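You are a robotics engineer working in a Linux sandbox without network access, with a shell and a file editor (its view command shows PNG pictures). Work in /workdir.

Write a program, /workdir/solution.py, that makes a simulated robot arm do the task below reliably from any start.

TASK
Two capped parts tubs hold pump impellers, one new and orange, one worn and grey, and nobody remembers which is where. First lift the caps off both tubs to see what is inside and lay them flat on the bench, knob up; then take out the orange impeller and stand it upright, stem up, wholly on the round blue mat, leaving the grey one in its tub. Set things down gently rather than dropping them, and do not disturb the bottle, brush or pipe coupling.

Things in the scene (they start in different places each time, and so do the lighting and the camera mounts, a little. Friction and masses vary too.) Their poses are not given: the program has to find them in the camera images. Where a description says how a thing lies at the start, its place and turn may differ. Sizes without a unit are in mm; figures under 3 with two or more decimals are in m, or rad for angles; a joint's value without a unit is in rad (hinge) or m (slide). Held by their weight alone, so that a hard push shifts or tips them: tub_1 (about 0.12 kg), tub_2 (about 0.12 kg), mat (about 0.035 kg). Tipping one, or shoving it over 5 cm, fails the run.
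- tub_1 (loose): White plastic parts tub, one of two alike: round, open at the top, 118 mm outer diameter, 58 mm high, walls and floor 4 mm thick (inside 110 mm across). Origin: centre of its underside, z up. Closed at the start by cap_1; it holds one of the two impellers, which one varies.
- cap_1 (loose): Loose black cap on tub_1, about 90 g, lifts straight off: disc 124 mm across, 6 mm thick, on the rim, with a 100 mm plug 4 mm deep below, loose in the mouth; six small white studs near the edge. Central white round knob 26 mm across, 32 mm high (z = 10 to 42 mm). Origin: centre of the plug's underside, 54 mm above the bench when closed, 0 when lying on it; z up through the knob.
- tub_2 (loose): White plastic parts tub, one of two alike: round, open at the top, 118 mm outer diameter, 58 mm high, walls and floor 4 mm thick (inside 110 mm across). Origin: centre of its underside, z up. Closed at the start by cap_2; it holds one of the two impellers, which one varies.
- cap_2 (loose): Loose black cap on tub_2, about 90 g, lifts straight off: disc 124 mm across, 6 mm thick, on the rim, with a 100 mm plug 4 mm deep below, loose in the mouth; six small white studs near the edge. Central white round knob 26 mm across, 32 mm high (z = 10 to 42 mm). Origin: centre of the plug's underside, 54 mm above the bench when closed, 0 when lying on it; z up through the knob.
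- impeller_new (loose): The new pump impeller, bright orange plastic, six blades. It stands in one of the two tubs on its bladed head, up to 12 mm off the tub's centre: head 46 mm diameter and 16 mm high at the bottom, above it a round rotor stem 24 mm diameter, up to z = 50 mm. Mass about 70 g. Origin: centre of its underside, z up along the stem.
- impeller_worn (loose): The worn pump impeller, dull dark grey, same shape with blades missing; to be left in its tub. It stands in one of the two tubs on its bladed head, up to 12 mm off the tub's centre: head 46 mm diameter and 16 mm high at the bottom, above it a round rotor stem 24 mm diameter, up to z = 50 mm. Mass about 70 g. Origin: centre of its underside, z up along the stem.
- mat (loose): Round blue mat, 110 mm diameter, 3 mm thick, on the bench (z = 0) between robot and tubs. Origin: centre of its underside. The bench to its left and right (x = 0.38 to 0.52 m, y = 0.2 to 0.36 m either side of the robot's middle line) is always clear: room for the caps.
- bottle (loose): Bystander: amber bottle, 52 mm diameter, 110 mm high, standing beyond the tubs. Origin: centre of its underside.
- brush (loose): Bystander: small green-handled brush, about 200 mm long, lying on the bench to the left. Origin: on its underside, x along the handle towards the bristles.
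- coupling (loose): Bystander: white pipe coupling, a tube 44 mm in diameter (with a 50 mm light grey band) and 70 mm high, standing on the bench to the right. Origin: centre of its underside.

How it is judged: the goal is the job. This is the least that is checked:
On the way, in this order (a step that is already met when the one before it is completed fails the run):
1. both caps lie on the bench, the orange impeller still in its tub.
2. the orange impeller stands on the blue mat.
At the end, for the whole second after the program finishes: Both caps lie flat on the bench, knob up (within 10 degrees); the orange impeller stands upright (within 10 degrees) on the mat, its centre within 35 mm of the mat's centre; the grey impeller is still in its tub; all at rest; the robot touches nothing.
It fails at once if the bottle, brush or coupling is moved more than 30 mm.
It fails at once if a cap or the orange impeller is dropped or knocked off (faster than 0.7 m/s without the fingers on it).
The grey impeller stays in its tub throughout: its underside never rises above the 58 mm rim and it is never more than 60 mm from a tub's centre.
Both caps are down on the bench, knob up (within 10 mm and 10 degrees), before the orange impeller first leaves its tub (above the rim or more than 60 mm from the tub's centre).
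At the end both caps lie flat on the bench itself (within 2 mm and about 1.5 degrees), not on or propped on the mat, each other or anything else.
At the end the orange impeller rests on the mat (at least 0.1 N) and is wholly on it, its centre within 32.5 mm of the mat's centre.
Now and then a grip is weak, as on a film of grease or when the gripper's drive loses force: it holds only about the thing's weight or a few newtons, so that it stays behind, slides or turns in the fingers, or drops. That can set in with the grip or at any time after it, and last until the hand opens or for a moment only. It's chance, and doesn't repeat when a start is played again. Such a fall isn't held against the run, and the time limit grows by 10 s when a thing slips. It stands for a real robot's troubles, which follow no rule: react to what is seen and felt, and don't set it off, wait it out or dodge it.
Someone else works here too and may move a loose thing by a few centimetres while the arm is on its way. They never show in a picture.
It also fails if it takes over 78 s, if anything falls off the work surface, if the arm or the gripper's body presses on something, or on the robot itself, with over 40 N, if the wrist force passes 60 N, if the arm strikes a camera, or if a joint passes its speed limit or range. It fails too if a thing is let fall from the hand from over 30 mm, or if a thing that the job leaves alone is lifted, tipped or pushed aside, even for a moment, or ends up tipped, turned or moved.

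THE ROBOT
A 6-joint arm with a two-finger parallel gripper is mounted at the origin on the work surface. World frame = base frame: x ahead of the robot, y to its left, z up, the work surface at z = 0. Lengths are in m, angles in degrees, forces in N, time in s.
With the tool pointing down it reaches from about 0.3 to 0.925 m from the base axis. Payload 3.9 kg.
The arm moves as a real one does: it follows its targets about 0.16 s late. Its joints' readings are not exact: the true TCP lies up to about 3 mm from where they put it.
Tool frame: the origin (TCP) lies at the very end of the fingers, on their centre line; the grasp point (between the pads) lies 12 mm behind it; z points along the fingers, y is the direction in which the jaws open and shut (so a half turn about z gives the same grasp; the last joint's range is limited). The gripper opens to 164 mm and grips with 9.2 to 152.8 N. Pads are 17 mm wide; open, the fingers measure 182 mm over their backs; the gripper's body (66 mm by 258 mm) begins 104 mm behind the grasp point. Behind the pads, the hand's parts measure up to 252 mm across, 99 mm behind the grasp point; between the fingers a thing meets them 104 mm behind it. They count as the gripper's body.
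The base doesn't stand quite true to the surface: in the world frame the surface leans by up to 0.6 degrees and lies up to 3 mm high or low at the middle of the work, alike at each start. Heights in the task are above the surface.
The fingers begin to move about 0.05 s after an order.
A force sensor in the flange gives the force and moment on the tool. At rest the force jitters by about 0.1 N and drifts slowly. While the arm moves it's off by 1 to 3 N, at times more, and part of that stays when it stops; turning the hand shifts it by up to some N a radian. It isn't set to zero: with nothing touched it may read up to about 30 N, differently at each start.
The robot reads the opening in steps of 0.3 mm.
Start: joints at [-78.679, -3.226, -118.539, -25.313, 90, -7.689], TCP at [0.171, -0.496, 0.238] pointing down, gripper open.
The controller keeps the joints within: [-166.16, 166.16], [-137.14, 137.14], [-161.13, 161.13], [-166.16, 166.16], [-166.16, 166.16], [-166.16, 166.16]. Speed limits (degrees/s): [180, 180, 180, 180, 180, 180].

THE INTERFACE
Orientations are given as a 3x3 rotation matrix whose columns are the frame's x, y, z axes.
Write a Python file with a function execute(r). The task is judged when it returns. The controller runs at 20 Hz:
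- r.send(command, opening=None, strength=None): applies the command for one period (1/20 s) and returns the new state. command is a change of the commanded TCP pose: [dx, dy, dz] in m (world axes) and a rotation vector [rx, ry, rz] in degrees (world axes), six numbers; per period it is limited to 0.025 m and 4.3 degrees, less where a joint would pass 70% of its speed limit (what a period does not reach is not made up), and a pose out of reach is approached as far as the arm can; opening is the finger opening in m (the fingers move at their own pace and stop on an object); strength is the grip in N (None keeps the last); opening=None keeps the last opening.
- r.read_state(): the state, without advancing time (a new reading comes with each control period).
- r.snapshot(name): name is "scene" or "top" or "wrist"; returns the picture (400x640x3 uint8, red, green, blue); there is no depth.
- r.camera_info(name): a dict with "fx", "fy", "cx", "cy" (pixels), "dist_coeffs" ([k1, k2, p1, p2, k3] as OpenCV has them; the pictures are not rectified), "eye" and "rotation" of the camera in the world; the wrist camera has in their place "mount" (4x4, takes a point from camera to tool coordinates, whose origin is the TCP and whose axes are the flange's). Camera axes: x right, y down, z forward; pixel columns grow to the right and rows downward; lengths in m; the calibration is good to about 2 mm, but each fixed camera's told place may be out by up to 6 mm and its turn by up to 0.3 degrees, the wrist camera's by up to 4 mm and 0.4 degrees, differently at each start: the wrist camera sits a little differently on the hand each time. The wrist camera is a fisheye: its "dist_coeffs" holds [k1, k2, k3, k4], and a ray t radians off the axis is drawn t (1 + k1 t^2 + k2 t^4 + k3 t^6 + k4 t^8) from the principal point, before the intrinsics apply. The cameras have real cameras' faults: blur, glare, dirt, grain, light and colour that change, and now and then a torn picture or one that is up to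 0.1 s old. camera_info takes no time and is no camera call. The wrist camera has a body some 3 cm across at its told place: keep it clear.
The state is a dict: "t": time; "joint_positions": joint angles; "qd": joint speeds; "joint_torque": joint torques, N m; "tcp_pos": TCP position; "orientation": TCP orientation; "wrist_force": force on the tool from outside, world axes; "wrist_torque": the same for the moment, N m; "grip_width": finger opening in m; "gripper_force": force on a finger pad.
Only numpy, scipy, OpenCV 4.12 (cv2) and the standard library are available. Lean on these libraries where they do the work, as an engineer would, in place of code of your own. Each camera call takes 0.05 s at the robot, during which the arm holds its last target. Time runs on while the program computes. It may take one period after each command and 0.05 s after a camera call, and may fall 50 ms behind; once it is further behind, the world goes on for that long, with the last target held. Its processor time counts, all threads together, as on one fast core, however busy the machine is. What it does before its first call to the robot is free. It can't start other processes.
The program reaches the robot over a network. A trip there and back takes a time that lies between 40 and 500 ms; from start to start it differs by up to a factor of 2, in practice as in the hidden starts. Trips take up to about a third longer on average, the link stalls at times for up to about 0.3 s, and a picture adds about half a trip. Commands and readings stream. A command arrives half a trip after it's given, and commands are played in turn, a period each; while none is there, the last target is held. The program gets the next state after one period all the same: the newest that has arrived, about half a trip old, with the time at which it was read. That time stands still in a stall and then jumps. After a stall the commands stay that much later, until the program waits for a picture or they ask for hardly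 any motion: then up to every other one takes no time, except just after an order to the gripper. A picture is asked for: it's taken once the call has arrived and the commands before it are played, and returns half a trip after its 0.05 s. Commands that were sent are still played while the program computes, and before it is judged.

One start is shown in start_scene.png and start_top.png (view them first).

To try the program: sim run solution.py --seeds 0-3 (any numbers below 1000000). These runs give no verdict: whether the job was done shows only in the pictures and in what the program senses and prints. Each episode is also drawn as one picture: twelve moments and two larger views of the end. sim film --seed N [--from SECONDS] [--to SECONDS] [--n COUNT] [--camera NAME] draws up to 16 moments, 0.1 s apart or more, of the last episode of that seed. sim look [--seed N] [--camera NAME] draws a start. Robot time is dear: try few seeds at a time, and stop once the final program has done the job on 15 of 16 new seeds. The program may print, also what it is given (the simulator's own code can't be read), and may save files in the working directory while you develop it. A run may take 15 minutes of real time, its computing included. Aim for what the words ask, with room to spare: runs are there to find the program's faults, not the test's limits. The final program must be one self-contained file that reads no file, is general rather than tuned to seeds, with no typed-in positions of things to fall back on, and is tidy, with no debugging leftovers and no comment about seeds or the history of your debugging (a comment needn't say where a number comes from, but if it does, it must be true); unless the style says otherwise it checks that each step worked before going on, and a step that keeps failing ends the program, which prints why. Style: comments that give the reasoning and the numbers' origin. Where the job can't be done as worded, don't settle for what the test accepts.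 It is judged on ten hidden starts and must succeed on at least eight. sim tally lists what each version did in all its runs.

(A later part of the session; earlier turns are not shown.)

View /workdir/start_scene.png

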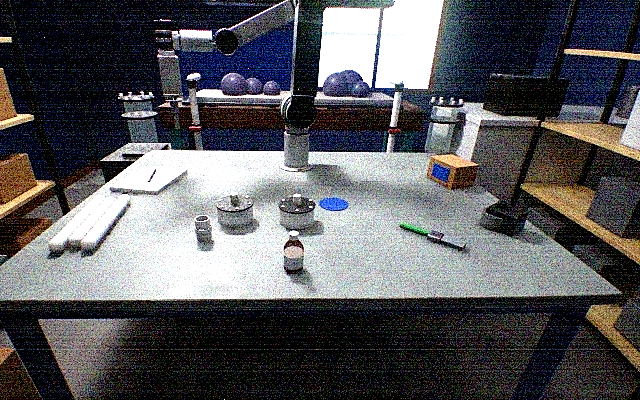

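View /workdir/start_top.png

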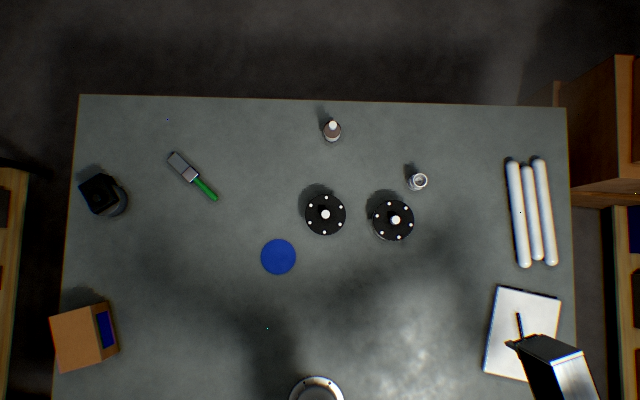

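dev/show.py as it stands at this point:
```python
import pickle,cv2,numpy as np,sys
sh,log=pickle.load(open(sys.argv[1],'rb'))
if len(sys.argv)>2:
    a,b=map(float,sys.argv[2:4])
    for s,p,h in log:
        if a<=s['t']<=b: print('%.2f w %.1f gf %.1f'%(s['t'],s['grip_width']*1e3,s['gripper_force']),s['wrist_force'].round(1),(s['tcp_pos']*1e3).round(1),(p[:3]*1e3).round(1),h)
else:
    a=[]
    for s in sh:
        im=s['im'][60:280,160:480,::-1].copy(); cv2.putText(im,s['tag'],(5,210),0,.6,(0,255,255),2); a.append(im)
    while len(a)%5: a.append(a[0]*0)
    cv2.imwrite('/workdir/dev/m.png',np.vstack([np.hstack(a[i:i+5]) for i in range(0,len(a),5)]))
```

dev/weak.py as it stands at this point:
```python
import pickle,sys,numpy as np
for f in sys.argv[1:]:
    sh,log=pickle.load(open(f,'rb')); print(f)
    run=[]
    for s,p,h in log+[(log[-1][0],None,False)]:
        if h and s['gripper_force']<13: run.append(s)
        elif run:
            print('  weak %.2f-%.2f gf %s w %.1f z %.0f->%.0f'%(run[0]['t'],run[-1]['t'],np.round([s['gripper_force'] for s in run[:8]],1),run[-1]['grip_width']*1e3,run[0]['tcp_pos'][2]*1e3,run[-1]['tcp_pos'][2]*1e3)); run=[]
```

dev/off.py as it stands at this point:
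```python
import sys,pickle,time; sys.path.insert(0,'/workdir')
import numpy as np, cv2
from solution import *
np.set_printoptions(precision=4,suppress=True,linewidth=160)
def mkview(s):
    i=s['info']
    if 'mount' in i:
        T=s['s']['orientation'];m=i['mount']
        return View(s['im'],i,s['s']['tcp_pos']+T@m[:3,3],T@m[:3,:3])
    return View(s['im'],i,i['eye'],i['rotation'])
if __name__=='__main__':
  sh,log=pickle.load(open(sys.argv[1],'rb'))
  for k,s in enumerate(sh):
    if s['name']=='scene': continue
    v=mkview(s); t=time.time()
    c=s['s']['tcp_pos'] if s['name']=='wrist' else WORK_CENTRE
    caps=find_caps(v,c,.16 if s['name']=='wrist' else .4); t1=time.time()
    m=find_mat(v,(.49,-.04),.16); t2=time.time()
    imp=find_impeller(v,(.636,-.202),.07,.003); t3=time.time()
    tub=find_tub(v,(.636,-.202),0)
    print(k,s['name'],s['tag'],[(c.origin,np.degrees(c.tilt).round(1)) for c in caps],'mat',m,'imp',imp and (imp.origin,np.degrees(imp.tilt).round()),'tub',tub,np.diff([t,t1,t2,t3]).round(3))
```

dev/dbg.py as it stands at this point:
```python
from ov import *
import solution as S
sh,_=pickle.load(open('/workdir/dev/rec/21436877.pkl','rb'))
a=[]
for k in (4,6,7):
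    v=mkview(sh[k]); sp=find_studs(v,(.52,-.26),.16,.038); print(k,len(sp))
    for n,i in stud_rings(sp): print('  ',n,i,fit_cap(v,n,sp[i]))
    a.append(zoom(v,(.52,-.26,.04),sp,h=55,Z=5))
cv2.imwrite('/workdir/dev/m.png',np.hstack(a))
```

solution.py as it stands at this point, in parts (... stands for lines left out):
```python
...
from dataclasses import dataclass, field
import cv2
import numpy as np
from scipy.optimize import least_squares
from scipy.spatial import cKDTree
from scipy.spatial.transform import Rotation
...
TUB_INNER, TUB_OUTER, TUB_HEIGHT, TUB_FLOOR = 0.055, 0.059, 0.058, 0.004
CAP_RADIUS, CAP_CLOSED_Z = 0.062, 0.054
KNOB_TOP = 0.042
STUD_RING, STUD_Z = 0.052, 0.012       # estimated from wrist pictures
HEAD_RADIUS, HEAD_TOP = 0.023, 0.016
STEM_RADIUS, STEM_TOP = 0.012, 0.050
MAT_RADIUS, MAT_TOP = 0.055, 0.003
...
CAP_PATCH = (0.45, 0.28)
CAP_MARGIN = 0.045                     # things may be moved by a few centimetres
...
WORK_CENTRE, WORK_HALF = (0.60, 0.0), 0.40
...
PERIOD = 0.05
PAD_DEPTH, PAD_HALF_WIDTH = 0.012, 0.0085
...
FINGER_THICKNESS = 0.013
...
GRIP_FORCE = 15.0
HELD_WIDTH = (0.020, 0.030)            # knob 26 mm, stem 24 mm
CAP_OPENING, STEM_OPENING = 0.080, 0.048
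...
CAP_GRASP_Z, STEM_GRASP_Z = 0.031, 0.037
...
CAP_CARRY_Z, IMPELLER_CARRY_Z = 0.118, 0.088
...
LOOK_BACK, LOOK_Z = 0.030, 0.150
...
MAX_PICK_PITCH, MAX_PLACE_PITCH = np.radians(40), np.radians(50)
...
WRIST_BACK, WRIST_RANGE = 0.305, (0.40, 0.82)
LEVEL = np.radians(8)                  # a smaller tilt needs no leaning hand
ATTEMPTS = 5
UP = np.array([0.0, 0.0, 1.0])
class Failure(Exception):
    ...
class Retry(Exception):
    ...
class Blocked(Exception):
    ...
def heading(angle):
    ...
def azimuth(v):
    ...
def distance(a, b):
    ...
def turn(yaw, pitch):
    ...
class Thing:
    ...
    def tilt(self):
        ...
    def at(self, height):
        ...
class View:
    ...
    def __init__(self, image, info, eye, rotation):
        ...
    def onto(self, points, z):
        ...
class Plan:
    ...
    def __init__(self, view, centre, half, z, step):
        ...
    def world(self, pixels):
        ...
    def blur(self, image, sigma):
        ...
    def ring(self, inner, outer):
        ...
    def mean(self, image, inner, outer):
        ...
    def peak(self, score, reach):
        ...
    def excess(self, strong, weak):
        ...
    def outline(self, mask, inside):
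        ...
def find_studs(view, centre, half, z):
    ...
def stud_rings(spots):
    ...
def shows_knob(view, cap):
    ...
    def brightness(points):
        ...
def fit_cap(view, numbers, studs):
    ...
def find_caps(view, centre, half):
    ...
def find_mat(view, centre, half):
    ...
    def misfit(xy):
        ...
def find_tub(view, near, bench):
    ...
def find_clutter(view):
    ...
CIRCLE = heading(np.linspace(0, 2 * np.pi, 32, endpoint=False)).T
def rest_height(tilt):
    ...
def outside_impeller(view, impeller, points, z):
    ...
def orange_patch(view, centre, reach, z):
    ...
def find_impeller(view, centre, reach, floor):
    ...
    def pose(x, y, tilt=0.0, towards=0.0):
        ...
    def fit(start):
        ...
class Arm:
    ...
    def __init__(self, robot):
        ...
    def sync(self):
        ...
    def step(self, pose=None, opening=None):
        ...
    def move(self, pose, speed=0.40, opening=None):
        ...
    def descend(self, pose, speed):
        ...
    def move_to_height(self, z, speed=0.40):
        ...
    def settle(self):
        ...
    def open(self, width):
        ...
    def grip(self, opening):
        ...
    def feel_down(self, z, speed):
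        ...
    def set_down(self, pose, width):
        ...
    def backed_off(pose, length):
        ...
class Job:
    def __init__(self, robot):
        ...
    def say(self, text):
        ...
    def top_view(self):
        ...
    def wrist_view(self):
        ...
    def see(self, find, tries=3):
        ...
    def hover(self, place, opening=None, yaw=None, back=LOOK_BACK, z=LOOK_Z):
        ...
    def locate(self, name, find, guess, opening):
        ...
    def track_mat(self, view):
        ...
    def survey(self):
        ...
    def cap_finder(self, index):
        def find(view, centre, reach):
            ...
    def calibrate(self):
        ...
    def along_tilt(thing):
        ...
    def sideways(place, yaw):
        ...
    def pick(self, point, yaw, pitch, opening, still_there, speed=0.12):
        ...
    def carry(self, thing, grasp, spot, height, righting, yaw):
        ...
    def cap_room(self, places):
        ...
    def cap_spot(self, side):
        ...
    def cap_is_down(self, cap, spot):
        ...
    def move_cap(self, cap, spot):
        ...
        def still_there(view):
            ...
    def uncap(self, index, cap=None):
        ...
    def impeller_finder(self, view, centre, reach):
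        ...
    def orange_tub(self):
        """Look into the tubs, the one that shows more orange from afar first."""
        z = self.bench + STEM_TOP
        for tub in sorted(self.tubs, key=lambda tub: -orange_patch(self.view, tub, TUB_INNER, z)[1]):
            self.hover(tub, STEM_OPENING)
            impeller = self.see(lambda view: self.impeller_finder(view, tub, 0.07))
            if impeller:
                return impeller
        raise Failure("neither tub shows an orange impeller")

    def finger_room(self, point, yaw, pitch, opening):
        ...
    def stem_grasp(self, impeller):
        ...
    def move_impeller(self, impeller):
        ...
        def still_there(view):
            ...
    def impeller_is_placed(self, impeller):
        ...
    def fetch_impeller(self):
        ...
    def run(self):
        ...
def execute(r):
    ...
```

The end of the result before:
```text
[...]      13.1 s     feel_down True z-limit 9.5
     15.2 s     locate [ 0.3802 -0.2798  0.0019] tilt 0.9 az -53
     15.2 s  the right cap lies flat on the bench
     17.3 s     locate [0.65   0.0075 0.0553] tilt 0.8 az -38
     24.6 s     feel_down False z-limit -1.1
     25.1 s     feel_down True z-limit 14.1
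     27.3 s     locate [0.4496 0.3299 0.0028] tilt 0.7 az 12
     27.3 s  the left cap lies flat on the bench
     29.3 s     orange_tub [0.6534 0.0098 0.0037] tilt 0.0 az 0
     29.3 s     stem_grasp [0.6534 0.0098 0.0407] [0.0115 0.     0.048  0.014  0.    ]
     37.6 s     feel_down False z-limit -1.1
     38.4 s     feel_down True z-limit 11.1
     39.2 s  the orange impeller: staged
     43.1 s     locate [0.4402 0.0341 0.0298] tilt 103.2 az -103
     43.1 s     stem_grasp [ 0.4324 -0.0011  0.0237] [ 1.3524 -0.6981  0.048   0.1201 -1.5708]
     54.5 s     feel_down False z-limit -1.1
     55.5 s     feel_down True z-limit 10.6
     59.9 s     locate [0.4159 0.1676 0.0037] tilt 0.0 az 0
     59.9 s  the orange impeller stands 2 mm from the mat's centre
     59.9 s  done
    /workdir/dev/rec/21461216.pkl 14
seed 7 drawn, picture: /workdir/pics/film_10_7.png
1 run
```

```bash
cd /workdir; python3 dev/show.py dev/rec/21461216.pkl; sim film --seed 7 --from 44 --to 60 --n 12 --camera scene
```

View /workdir/dev/m.png

View /workdir/pics/film_10_7.png

```text
picture: /workdir/pics/part_0_7.png
```

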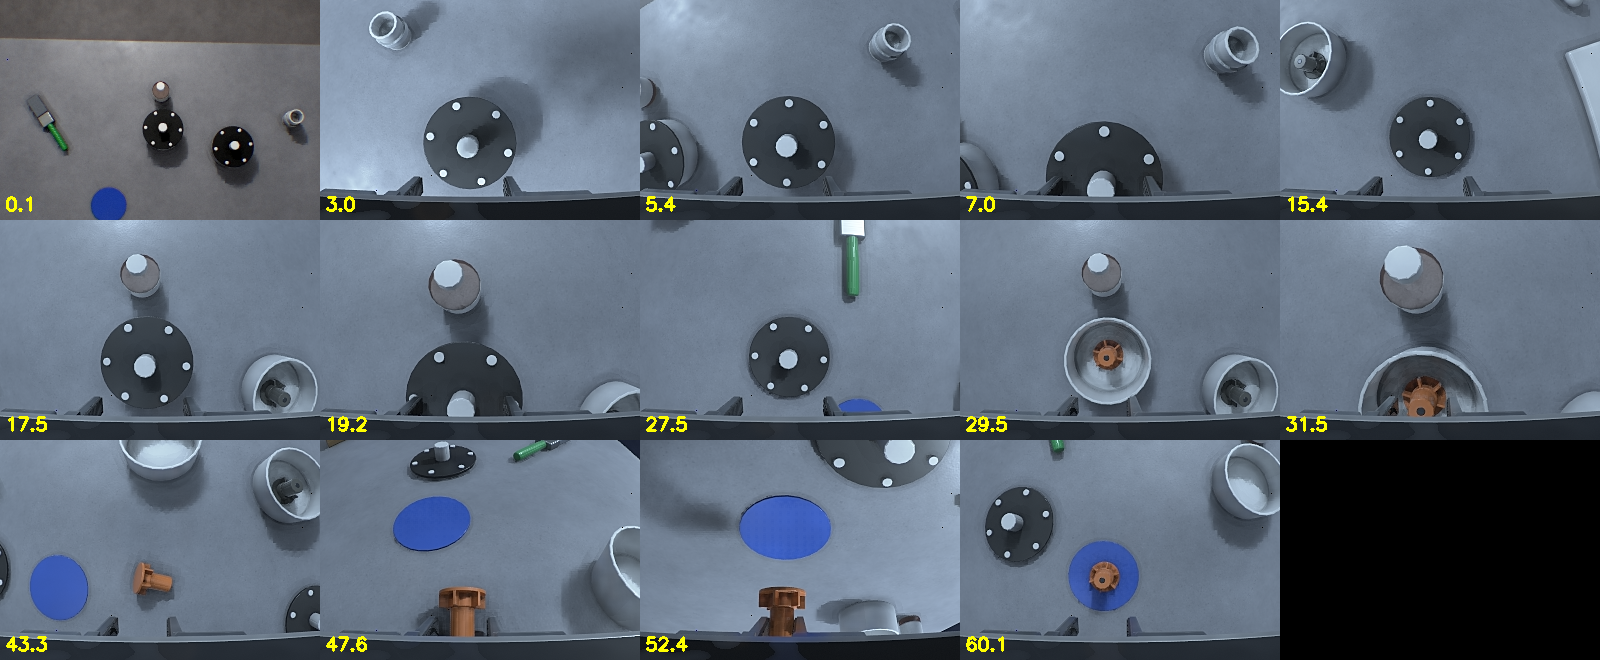

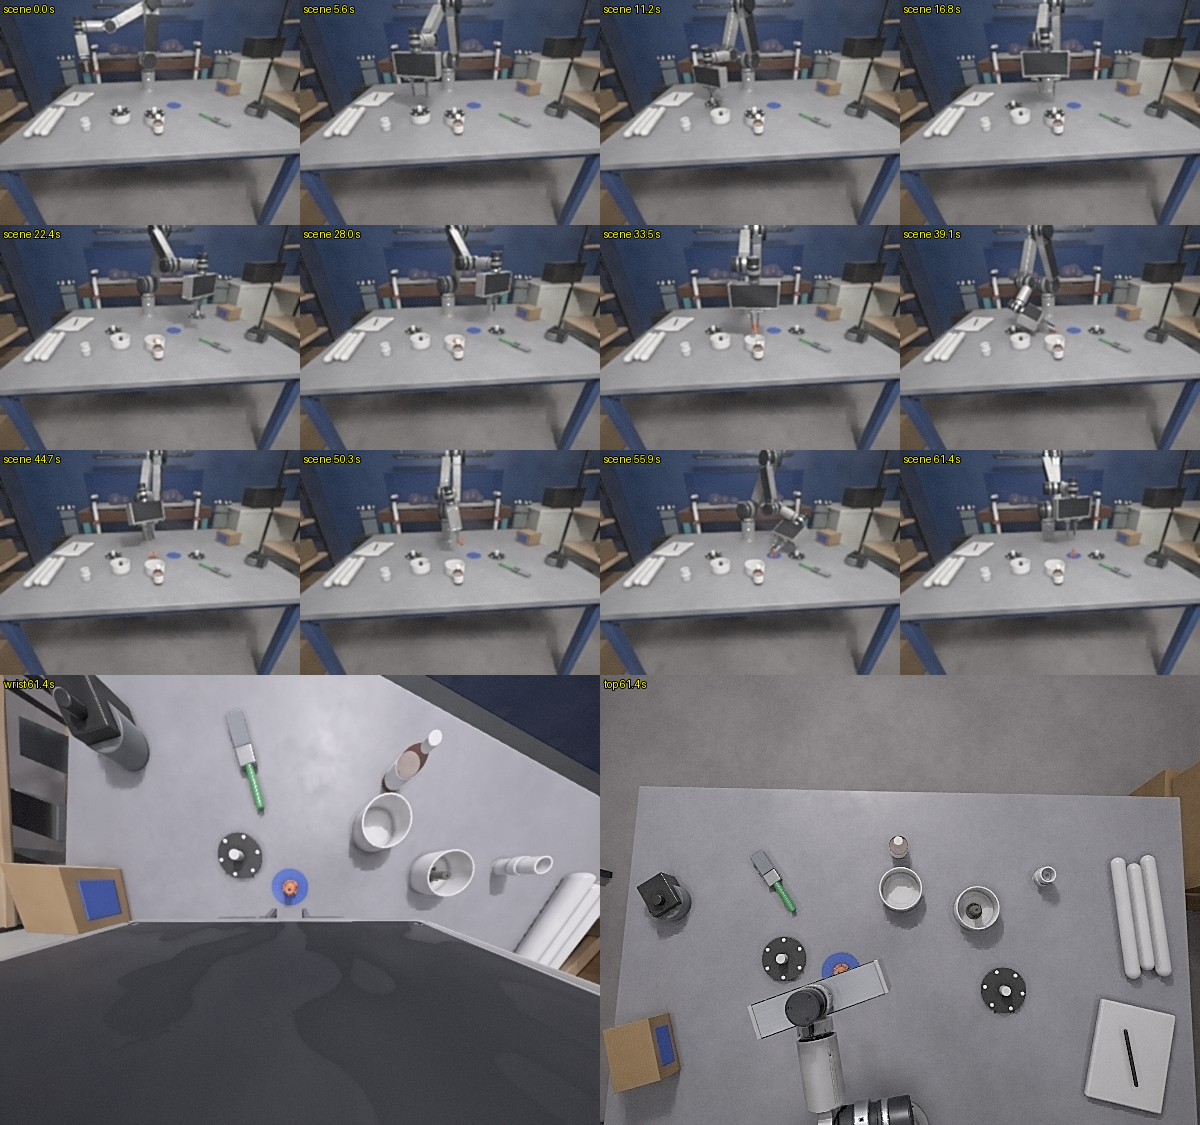

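```bash
cd /workdir; python3 - <<'E'
s=open('solution.py').read()
def rep(a,b):
    global s
    assert s.count(a)==1,a
    s=s.replace(a,b)
rep('''            if impeller:
                return impeller
''','''            if impeller and distance(impeller.origin, tub) < 0.025:
                return impeller
            if impeller:                   # the tub has been moved: look from right above
                return self.locate("the orange impeller", self.impeller_finder, impeller.origin[:2], STEM_OPENING)
''')
open('solution.py','w').write(s)
E
mkdir -p dev/old; mv dev/rec/* dev/old; sim run dev/rec.py --seeds 4,6,11,15,18,19 | grep -v "feel_down False"; python3 dev/weak.py dev/rec/*.pkl
```

```text
seed 4: ran (40.86 s)
  peaks (forces smoothed over 0.04 s; joint_speed as a share of its limit): {'wrist_N': 17.84, 'joint_speed': 0.38}
  printed:
      5.5 s     calibrate [ 0.599  -0.0952  0.0531] tilt 0.9 az -22 err [-0.9558  0.255  -0.8899] top [array([ 0.5967, -0.0949]), array([0.5158, 0.2471])]
     13.2 s     feel_down True z-limit 8.9
     15.4 s     locate [ 0.4501 -0.2797 -0.0008] tilt 1.4 az -58
     15.4 s  the right cap lies flat on the bench
     17.9 s     locate [0.5168 0.246  0.0545] tilt 0.8 az -51
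     25.0 s     feel_down True z-limit 11.0
     27.1 s     locate [0.3396 0.31   0.0012] tilt 0.8 az -18
     27.1 s  the left cap lies flat on the bench
     28.5 s     orange_tub [0.524  0.2418 0.0021] tilt 0.0 az 0
     28.5 s     stem_grasp [0.524  0.2418 0.0391] [0.4443 0.     0.048  0.0103 0.    ]
     37.0 s     feel_down True z-limit 6.7
     39.3 s     locate [0.5645 0.0982 0.0021] tilt 0.0 az 0
     39.3 s  the orange impeller stands 1 mm from the mat's centre
     39.3 s  done
    /workdir/dev/rec/21468888.pkl 12
seed 6: ran (33.91 s, 0.12 s of it while the program computed)
  peaks (forces smoothed over 0.04 s; joint_speed as a share of its limit): {'wrist_N': 17.36, 'joint_speed': 0.4}
  printed:
      5.4 s     calibrate [ 0.5727 -0.0717  0.0564] tilt 1.3 az -66 err [ 0.2312 -0.973   2.3757] top [array([ 0.5732, -0.0739]), array([0.5197, 0.2289])]
     13.0 s     feel_down True z-limit 8.7
     15.2 s     locate [ 0.4499 -0.2799  0.0021] tilt 1.6 az -58
     15.2 s  the right cap lies flat on the bench
     17.8 s     locate [0.5208 0.2297 0.0569] tilt 1.2 az 0
     27.9 s     locate [0.3592 0.3619 0.0046] tilt 0.5 az -14
     27.9 s  the left cap lies flat on the bench
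     32.1 s  STOPPED neither tub shows an orange impeller
    /workdir/dev/rec/21469196.pkl 14
seed 11: ran (42.17 s)
  peaks (forces smoothed over 0.04 s; joint_speed as a share of its limit): {'wrist_N': 18.53, 'joint_speed': 0.39}
  printed:
      5.7 s     calibrate [ 0.6825 -0.1133  0.0536] tilt 0.6 az 10 err [ 2.7433 -1.9938 -0.392 ] top [array([ 0.6787, -0.1132]), array([0.6696, 0.1396])]
     13.3 s     feel_down True z-limit 9.4
     15.4 s     locate [ 0.4499 -0.2802  0.0003] tilt 1.0 az 12
     15.4 s  the right cap lies flat on the bench
     17.7 s     locate [0.6744 0.1384 0.0542] tilt 0.9 az 4
     25.0 s     feel_down True z-limit 14.0
     27.1 s     locate [0.4499 0.2801 0.0013] tilt 0.9 az -9
     27.1 s  the left cap lies flat on the bench
     29.4 s     orange_tub [ 0.6777 -0.1103  0.0026] tilt 0.0 az 0
     29.4 s     stem_grasp [ 0.6777 -0.1103  0.0396] [-0.1645  0.      0.048   0.0147  0.    ]
     38.4 s     feel_down True z-limit 9.2
     40.6 s     locate [0.4159 0.047  0.0026] tilt 0.0 az 0
     40.6 s  the orange impeller stands 3 mm from the mat's centre
     40.6 s  done
    /workdir/dev/rec/21469180.pkl 12
seed 15: ran (47.48 s)
  peaks (forces smoothed over 0.04 s; joint_speed as a share of its limit): {'wrist_N': 28.84, 'joint_speed': 0.4}
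  printed:
      5.9 s     calibrate [ 0.6984 -0.0222  0.0556] tilt 1.1 az -36 err [0.1443 3.9119 1.5709] top [array([ 0.7008, -0.0187]), array([0.5487, 0.0214])]
     13.8 s     feel_down True z-limit 16.8
     15.8 s     locate [ 0.45   -0.2795  0.0025] tilt 0.8 az -54
     15.8 s  the right cap lies flat on the bench
     17.6 s     locate [0.5468 0.0185 0.0567] tilt 0.7 az -13
     20.5 s  the left cap: it slipped out of the fingers
     21.2 s     locate [0.5463 0.0188 0.0566] tilt 0.8 az -22
     29.2 s     feel_down True z-limit 10.8
     31.3 s     locate [0.4494 0.3301 0.0038] tilt 0.7 az -2
     31.3 s  the left cap lies flat on the bench
     35.3 s     orange_tub [0.5388 0.0192 0.0046] tilt 0.0 az 0
     35.3 s     stem_grasp [0.5388 0.0192 0.0416] [0.0338 0.     0.048  0.0136 0.    ]
     43.8 s     feel_down True z-limit 8.3
     45.9 s     locate [0.4268 0.1596 0.0046] tilt 0.0 az 0
     45.9 s  the orange impeller stands 1 mm from the mat's centre
     45.9 s  done
    /workdir/dev/rec/21471187.pkl 17
seed 18: ran (41.01 s)
  peaks (forces smoothed over 0.04 s; joint_speed as a share of its limit): {'wrist_N': 14.25, 'joint_speed': 0.4}; upsets: ['mat was moved 35 mm at 16.6 s']
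  printed:
      5.7 s     calibrate [ 0.6646 -0.0692  0.0558] tilt 0.7 az -65 err [ 1.967  -0.791   1.7744] top [array([ 0.6674, -0.066 ]), array([0.6357, 0.2168])]
     13.1 s     feel_down True z-limit 12.7
     15.2 s     locate [ 0.4502 -0.2799  0.0026] tilt 1.0 az -57
     15.2 s  the right cap lies flat on the bench
     17.9 s     locate [0.6328 0.2137 0.0566] tilt 1.0 az -59
     24.9 s     feel_down True z-limit 10.5
     27.0 s     locate [0.4495 0.28   0.0034] tilt 1.4 az 22
     27.0 s  the left cap lies flat on the bench
     29.0 s     orange_tub [ 0.6644 -0.0659  0.0048] tilt 0.0 az 0
     29.0 s     stem_grasp [ 0.6644 -0.0659  0.0418] [-0.1038  0.      0.048   0.0117  0.    ]
     37.4 s     feel_down True z-limit 8.4
     39.5 s     locate [0.5194 0.0843 0.0048] tilt 0.0 az 0
     39.5 s  the orange impeller stands 1 mm from the mat's centre
     39.5 s  done
    /workdir/dev/rec/21473774.pkl 12
seed 19: ran (42.83 s)
  peaks (forces smoothed over 0.04 s; joint_speed as a share of its limit): {'wrist_N': 21.02, 'joint_speed': 0.4}
  printed:
      5.2 s     calibrate [ 0.6067 -0.2341  0.0546] tilt 0.2 az -9 err [-0.3685  1.796   0.5891] top [array([ 0.6137, -0.2282]), array([0.612 , 0.0053])]
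     12.6 s     feel_down True z-limit 9.3
     14.7 s     locate [ 0.4406 -0.2797  0.0012] tilt 0.3 az -87
     14.7 s  the right cap lies flat on the bench
     16.8 s     locate [ 0.6061 -0.0002  0.055 ] tilt 0.6 az -78
     24.7 s     feel_down True z-limit 10.4
     26.9 s     locate [0.4499 0.2802 0.0023] tilt 0.8 az 10
     26.9 s  the left cap lies flat on the bench
     29.6 s     orange_tub [ 0.6    -0.229   0.0036] tilt 0.0 az 0
     29.6 s     stem_grasp [ 0.6    -0.229   0.0406] [-0.3683  0.      0.048   0.0113  0.    ]
     38.8 s     feel_down True z-limit 8.9
     41.3 s     locate [0.4372 0.0634 0.0036] tilt 0.0 az 0
     41.3 s  the orange impeller stands 1 mm from the mat's centre
     41.3 s  done
    /workdir/dev/rec/21474213.pkl 12
seed 4 drawn, picture: /workdir/pics/film_16_4.png
seed 6 drawn, picture: /workdir/pics/film_16_6.png
seed 11 drawn, picture: /workdir/pics/film_16_11.png
seed 15 drawn, picture: /workdir/pics/film_16_15.png
seed 18 drawn, picture: /workdir/pics/film_16_18.png
seed 19 drawn, picture: /workdir/pics/film_16_19.png
6 run
dev/rec/21468888.pkl
dev/rec/21469180.pkl
  weak 20.42-20.57 gf [9.9 9.8 9.8 9.8] w 25.8 z 73->75
dev/rec/21469196.pkl
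dev/rec/21471187.pkl
  weak 9.76-9.79 gf [6.6 6.1] w 25.8 z 139->139
  weak 20.15-20.50 gf [3.4 1.9 1.8 1.7 1.7 1.7 1.7 0. ] w 18.5 z 76->101
dev/rec/21473774.pkl
  weak 9.33-9.33 gf [11.2] w 25.8 z 139->139
dev/rec/21474213.pkl
```

```bash
cd /workdir; python3 dev/show.py dev/rec/21471187.pkl; cp dev/m.png dev/m1.png; python3 dev/show.py dev/rec/21469196.pkl;  python3 dev/show.py dev/rec/21469196.pkl 23.3 26.2
```

View /workdir/dev/m.png

View /workdir/dev/m1.png

```text
23.33 w 25.5 gf 15.0 [-17.5  18.8   2.1] [370.7 350.1  47.1] [370.6 350.2  41.7] True
23.38 w 25.5 gf 15.0 [-17.7  18.9   2.2] [370.7 350.1  46.1] [370.6 350.2  40.6] True
23.43 w 25.5 gf 15.0 [-17.8  19.1   2. ] [370.7 350.   44.9] [370.6 350.2  39.5] True
23.48 w 25.5 gf 15.0 [-17.3  19.3   2. ] [370.7 350.   43.7] [370.6 350.2  38.4] True
23.52 w 25.5 gf 15.0 [-17.7  19.    1.8] [370.7 350.   42.8] [370.6 350.2  37.3] True
23.58 w 25.5 gf 15.0 [-17.4  19.    2.5] [370.7 350.   41.5] [370.6 350.2  36.2] True
23.62 w 25.5 gf 15.0 [-17.1  18.8   1.6] [370.6 350.   40.8] [370.6 350.2  35.1] True
23.68 w 25.5 gf 15.0 [-17.3  18.6   2.4] [370.7 350.   39.3] [370.6 350.2  34. ] True
23.73 w 25.5 gf 15.0 [-17.9  18.6   2. ] [370.7 350.   38.2] [370.6 350.2  32.9] True
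23.77 w 25.5 gf 15.0 [-17.7  19.    2.1] [370.7 350.   37.3] [370.6 350.2  31.8] True
23.82 w 25.5 gf 15.0 [-17.6  19.5   2. ] [370.7 350.   36.2] [370.6 350.2  30.7] True
23.88 w 25.5 gf 15.0 [-17.4  19.3   1.6] [370.7 350.   34.9] [370.6 350.2  29.6] True
23.93 w 25.5 gf 15.0 [-17.   18.7   1.2] [370.7 350.   33.9] [370.6 350.2  28.5] True
23.98 w 25.5 gf 15.0 [-16.8  19.1   1.4] [370.7 350.   32.8] [370.6 350.2  27.4] True
24.03 w 25.5 gf 15.0 [-16.7  19.2   1.8] [370.7 350.   31.7] [370.6 350.2  26.3] True
24.08 w 25.5 gf 15.0 [-16.8  19.    2. ] [370.7 350.   30.6] [370.6 350.2  25.9] True
24.13 w 25.5 gf 15.0 [-17.1  18.8   2.1] [370.7 350.   29.5] [370.6 350.2  25.5] True
24.18 w 25.5 gf 15.0 [-17.4  18.9   1.8] [370.7 350.   28.4] [370.6 350.2  25.1] True
24.23 w 25.5 gf 15.0 [-17.8  18.7   1.7] [370.6 350.   27.6] [370.6 350.2  24.7] True
24.28 w 25.5 gf 15.0 [-17.   18.4   1.6] [370.6 350.   26.7] [370.6 350.2  24.3] True
24.33 w 25.5 gf 15.0 [-17.1  18.7   1.7] [370.6 350.   26.2] [370.6 350.2  23.9] True
24.38 w 25.5 gf 15.0 [-16.8  18.9   1.9] [370.6 350.   25.8] [370.6 350.2  23.5] True
24.43 w 25.5 gf 15.0 [-17.3  18.6   1.5] [370.6 350.1  25.3] [370.6 350.2  23.1] True
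24.48 w 25.5 gf 15.0 [-17.   18.4   1.6] [370.6 350.1  24.9] [370.6 350.2  22.7] True
24.53 w 25.5 gf 15.0 [-17.4  18.8   2. ] [370.7 350.1  24.5] [370.6 350.2  22.3] True
24.58 w 25.5 gf 15.0 [-17.   18.3   2.8] [370.7 350.1  24.1] [370.6 350.2  21.9] True
24.63 w 25.5 gf 15.0 [-17.1  18.8   3.8] [370.8 350.2  23.8] [370.6 350.2  21.5] True
24.68 w 25.5 gf 15.0 [-17.1  18.8   4.4] [370.9 350.3  23.5] [370.6 350.2  21.1] True
24.73 w 25.5 gf 15.0 [-17.5  18.8   4.8] [370.9 350.3  23.1] [370.6 350.2  20.7] True
24.78 w 25.5 gf 15.0 [-17.7  18.4   4.6] [370.9 350.3  22.7] [370.6 350.2  20.3] True
24.83 w 25.5 gf 15.0 [-17.4  18.6   4.7] [370.9 350.2  22.2] [370.6 350.2  19.9] True
24.88 w 25.5 gf 15.0 [-16.6  18.2   4.5] [370.8 350.2  21.8] [370.6 350.2  19.5] True
24.93 w 25.5 gf 15.0 [-16.3  18.    4.7] [370.8 350.2  21.4] [370.6 350.2  19.1] True
24.98 w 25.5 gf 15.0 [-16.6  18.    4.7] [370.7 350.1  20.9] [370.6 350.2  18.7] True
25.03 w 25.5 gf 15.0 [-17.   18.4   4.7] [370.7 350.1  20.5] [370.6 350.2  18.3] True
25.08 w 25.5 gf 15.0 [-16.5  18.6   4.7] [370.7 350.1  20.1] [370.6 350.2  17.9] True
25.13 w 25.5 gf 15.0 [-16.4  18.8   5. ] [370.7 350.1  19.7] [370.6 350.2  17.5] True
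25.18 w 25.5 gf 15.0 [-16.8  18.8   5.2] [370.7 350.1  19.2] [370.6 350.2  17.1] True
25.23 w 25.5 gf 15.0 [-16.9  18.8   4.9] [370.7 350.1  18.8] [370.6 350.2  16.7] True
25.27 w 25.5 gf 15.0 [-17.   18.6   5.1] [370.7 350.1  18.5] [370.6 350.2  16.3] True
25.33 w 25.5 gf 15.0 [-16.8  18.6   5.4] [370.7 350.1  18. ] [370.6 350.2  15.9] True
25.38 w 25.5 gf 15.0 [-16.5  18.7   4.9] [370.6 350.1  17.6] [370.6 350.2  15.5] True
25.43 w 25.5 gf 15.0 [-16.8  19.2   5. ] [370.6 350.1  17.2] [370.6 350.2  15.1] True
25.48 w 25.5 gf 15.0 [-16.7  18.9   5. ] [370.6 350.1  16.8] [370.6 350.2  14.7] True
25.53 w 25.5 gf 15.0 [-16.4  18.7   4.4] [370.6 350.1  16.4] [370.6 350.2  14.3] True
25.58 w 25.5 gf 15.0 [-17.   19.    4.5] [370.6 350.1  16. ] [370.6 350.2  13.9] True
25.62 w 25.5 gf 15.0 [-17.   18.9   4.6] [370.6 350.1  15.7] [370.6 350.2  13.5] True
25.68 w 25.5 gf 15.0 [-16.9  19.1   4.5] [370.6 350.1  15.3] [370.6 350.2  13.1] True
25.73 w 25.5 gf 15.0 [-17.2  19.2   4.3] [370.6 350.1  14.9] [370.6 350.2  13.1] False
25.78 w 25.5 gf 15.0 [-16.9  19.2   4.6] [370.6 350.1  14.4] [370.6 350.2  13.1] False
25.82 w 25.8 gf 4.2 [-16.5  19.2   3.5] [370.6 350.1  14.1] [370.6 350.2  13.1] False
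25.88 w 30.6 gf 2.8 [-15.8  16.1   8.1] [370.6 350.   13.7] [370.6 350.2  13.1] False
25.93 w 37.0 gf 2.1 [-16.3  18.3   6.9] [370.8 350.2  13.7] [370.6 350.2  13.1] False
25.98 w 44.0 gf 2.8 [-16.1  17.2   8.6] [370.9 350.2  13.7] [370.6 350.2  13.1] False
26.01 w 47.9 gf 3.1 [-16.2  17.4   9. ] [370.9 350.2  13.8] [370.6 350.2  13.1] False
26.01 w 47.9 gf 3.1 [-16.2  17.4   9. ] [370.9 350.2  13.8] [370.6 350.2  13.1] False
26.13 w 59.0 gf 3.2 [-16.2  17.6   9.4] [371.  350.3  13.8] [370.6 350.2  13.1] False
26.18 w 59.7 gf 3.2 [-15.9  17.4   9.1] [371.  350.3  13.8] [370.6 350.2  14.8] False
```

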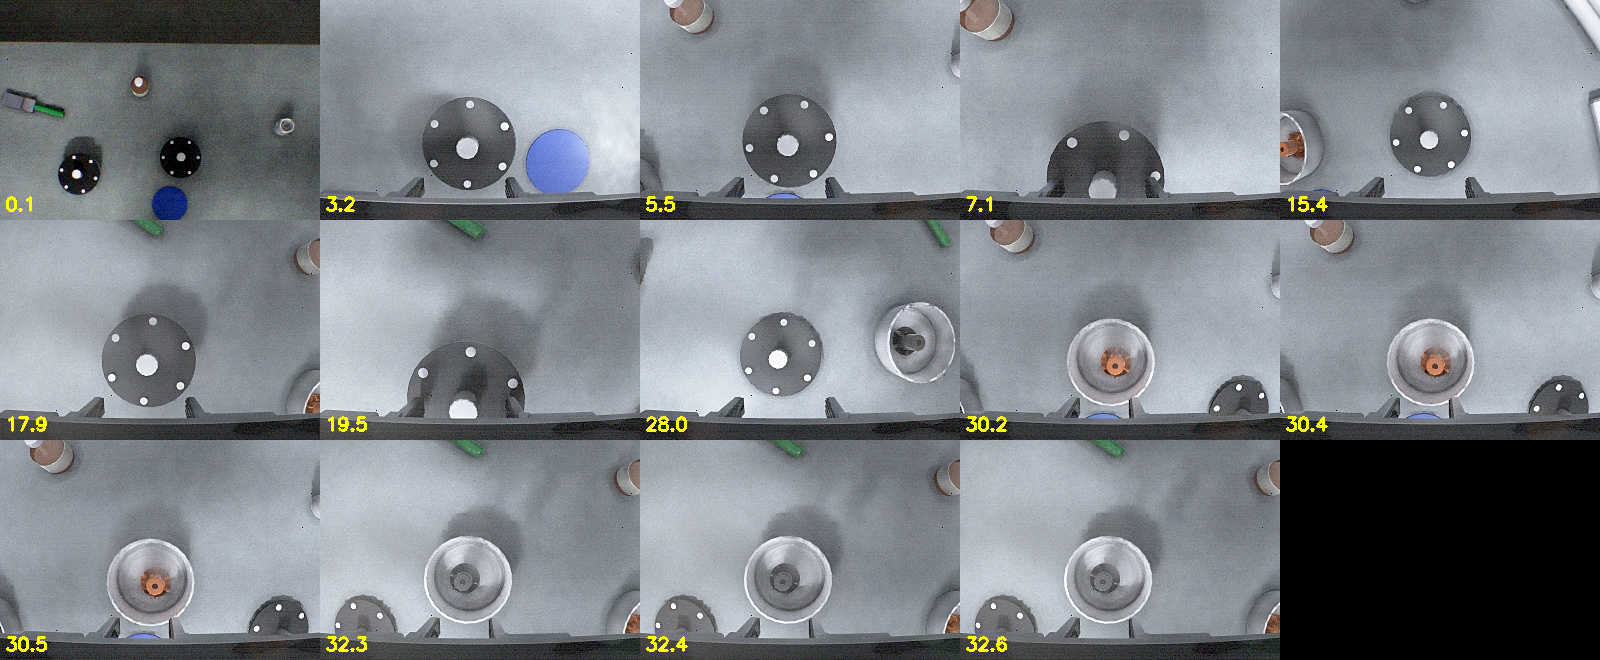

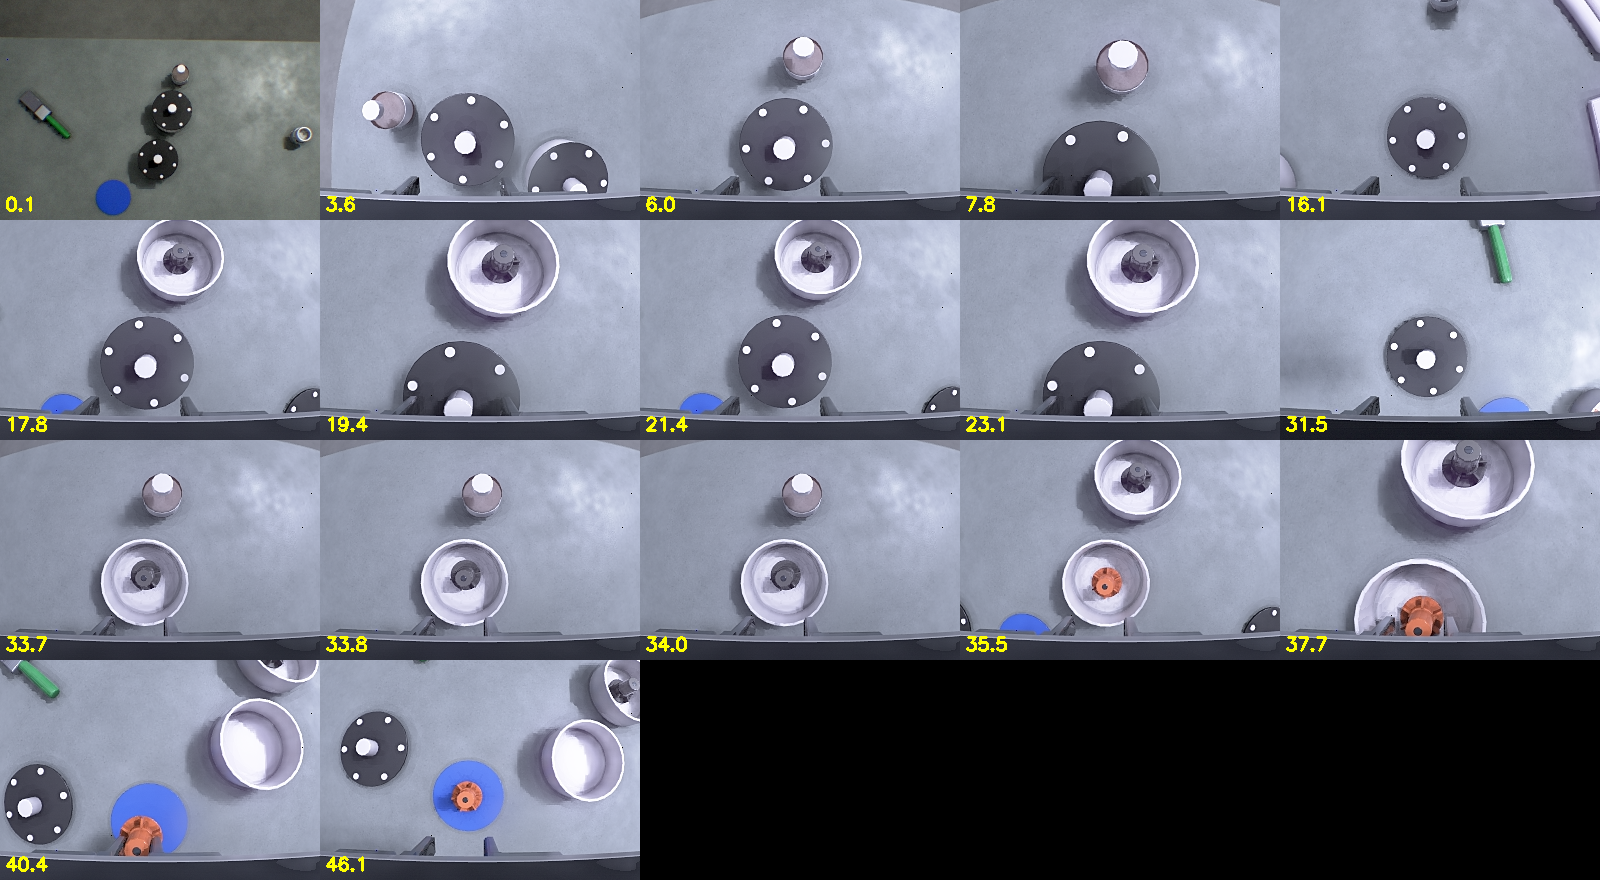

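```bash
cd /workdir; cat > dev/dbg.py <<'E'
from off import *
rows=[]
for f,k,c in (('rec/21469196',8,(.575,-.078)),('rec/21471187',13,(.539,.019)),('old/21461216',10,(.436,.016)),('old/21398652',10,(.668,-.064)),('rec/21471187',16,(.427,.16))):
    sh,_=pickle.load(open(f'/workdir/dev/{f}.pkl','rb')); v=mkview(sh[k])
    p=Plan(v,c,.12,.019,.001); o=p.excess(0,2); st=p.peak(p.blur(o,.005),.05)[1]; print(st)
    sl=np.s_[75:165,75:165]
    ims=[p.rgb[...,::-1].astype('u1')[sl],cv2.applyColorMap(np.clip(o*500,0,255).astype('u1'),cv2.COLORMAP_TURBO)[sl]]+[cv2.cvtColor(((o>t*st)*255).astype('u1'),8)[sl] for t in(.55,.35)]
    rows.append(cv2.resize(np.vstack(ims),None,fx=3,fy=3,interpolation=0))
cv2.imwrite('/workdir/dev/m.png',np.hstack(rows))
E
python3 dev/dbg.py
```

View /workdir/dev/m.png

```text
0.3368496596813202
0.37076735496520996
0.42331662774086
0.3088657259941101
0.3869693875312805
```

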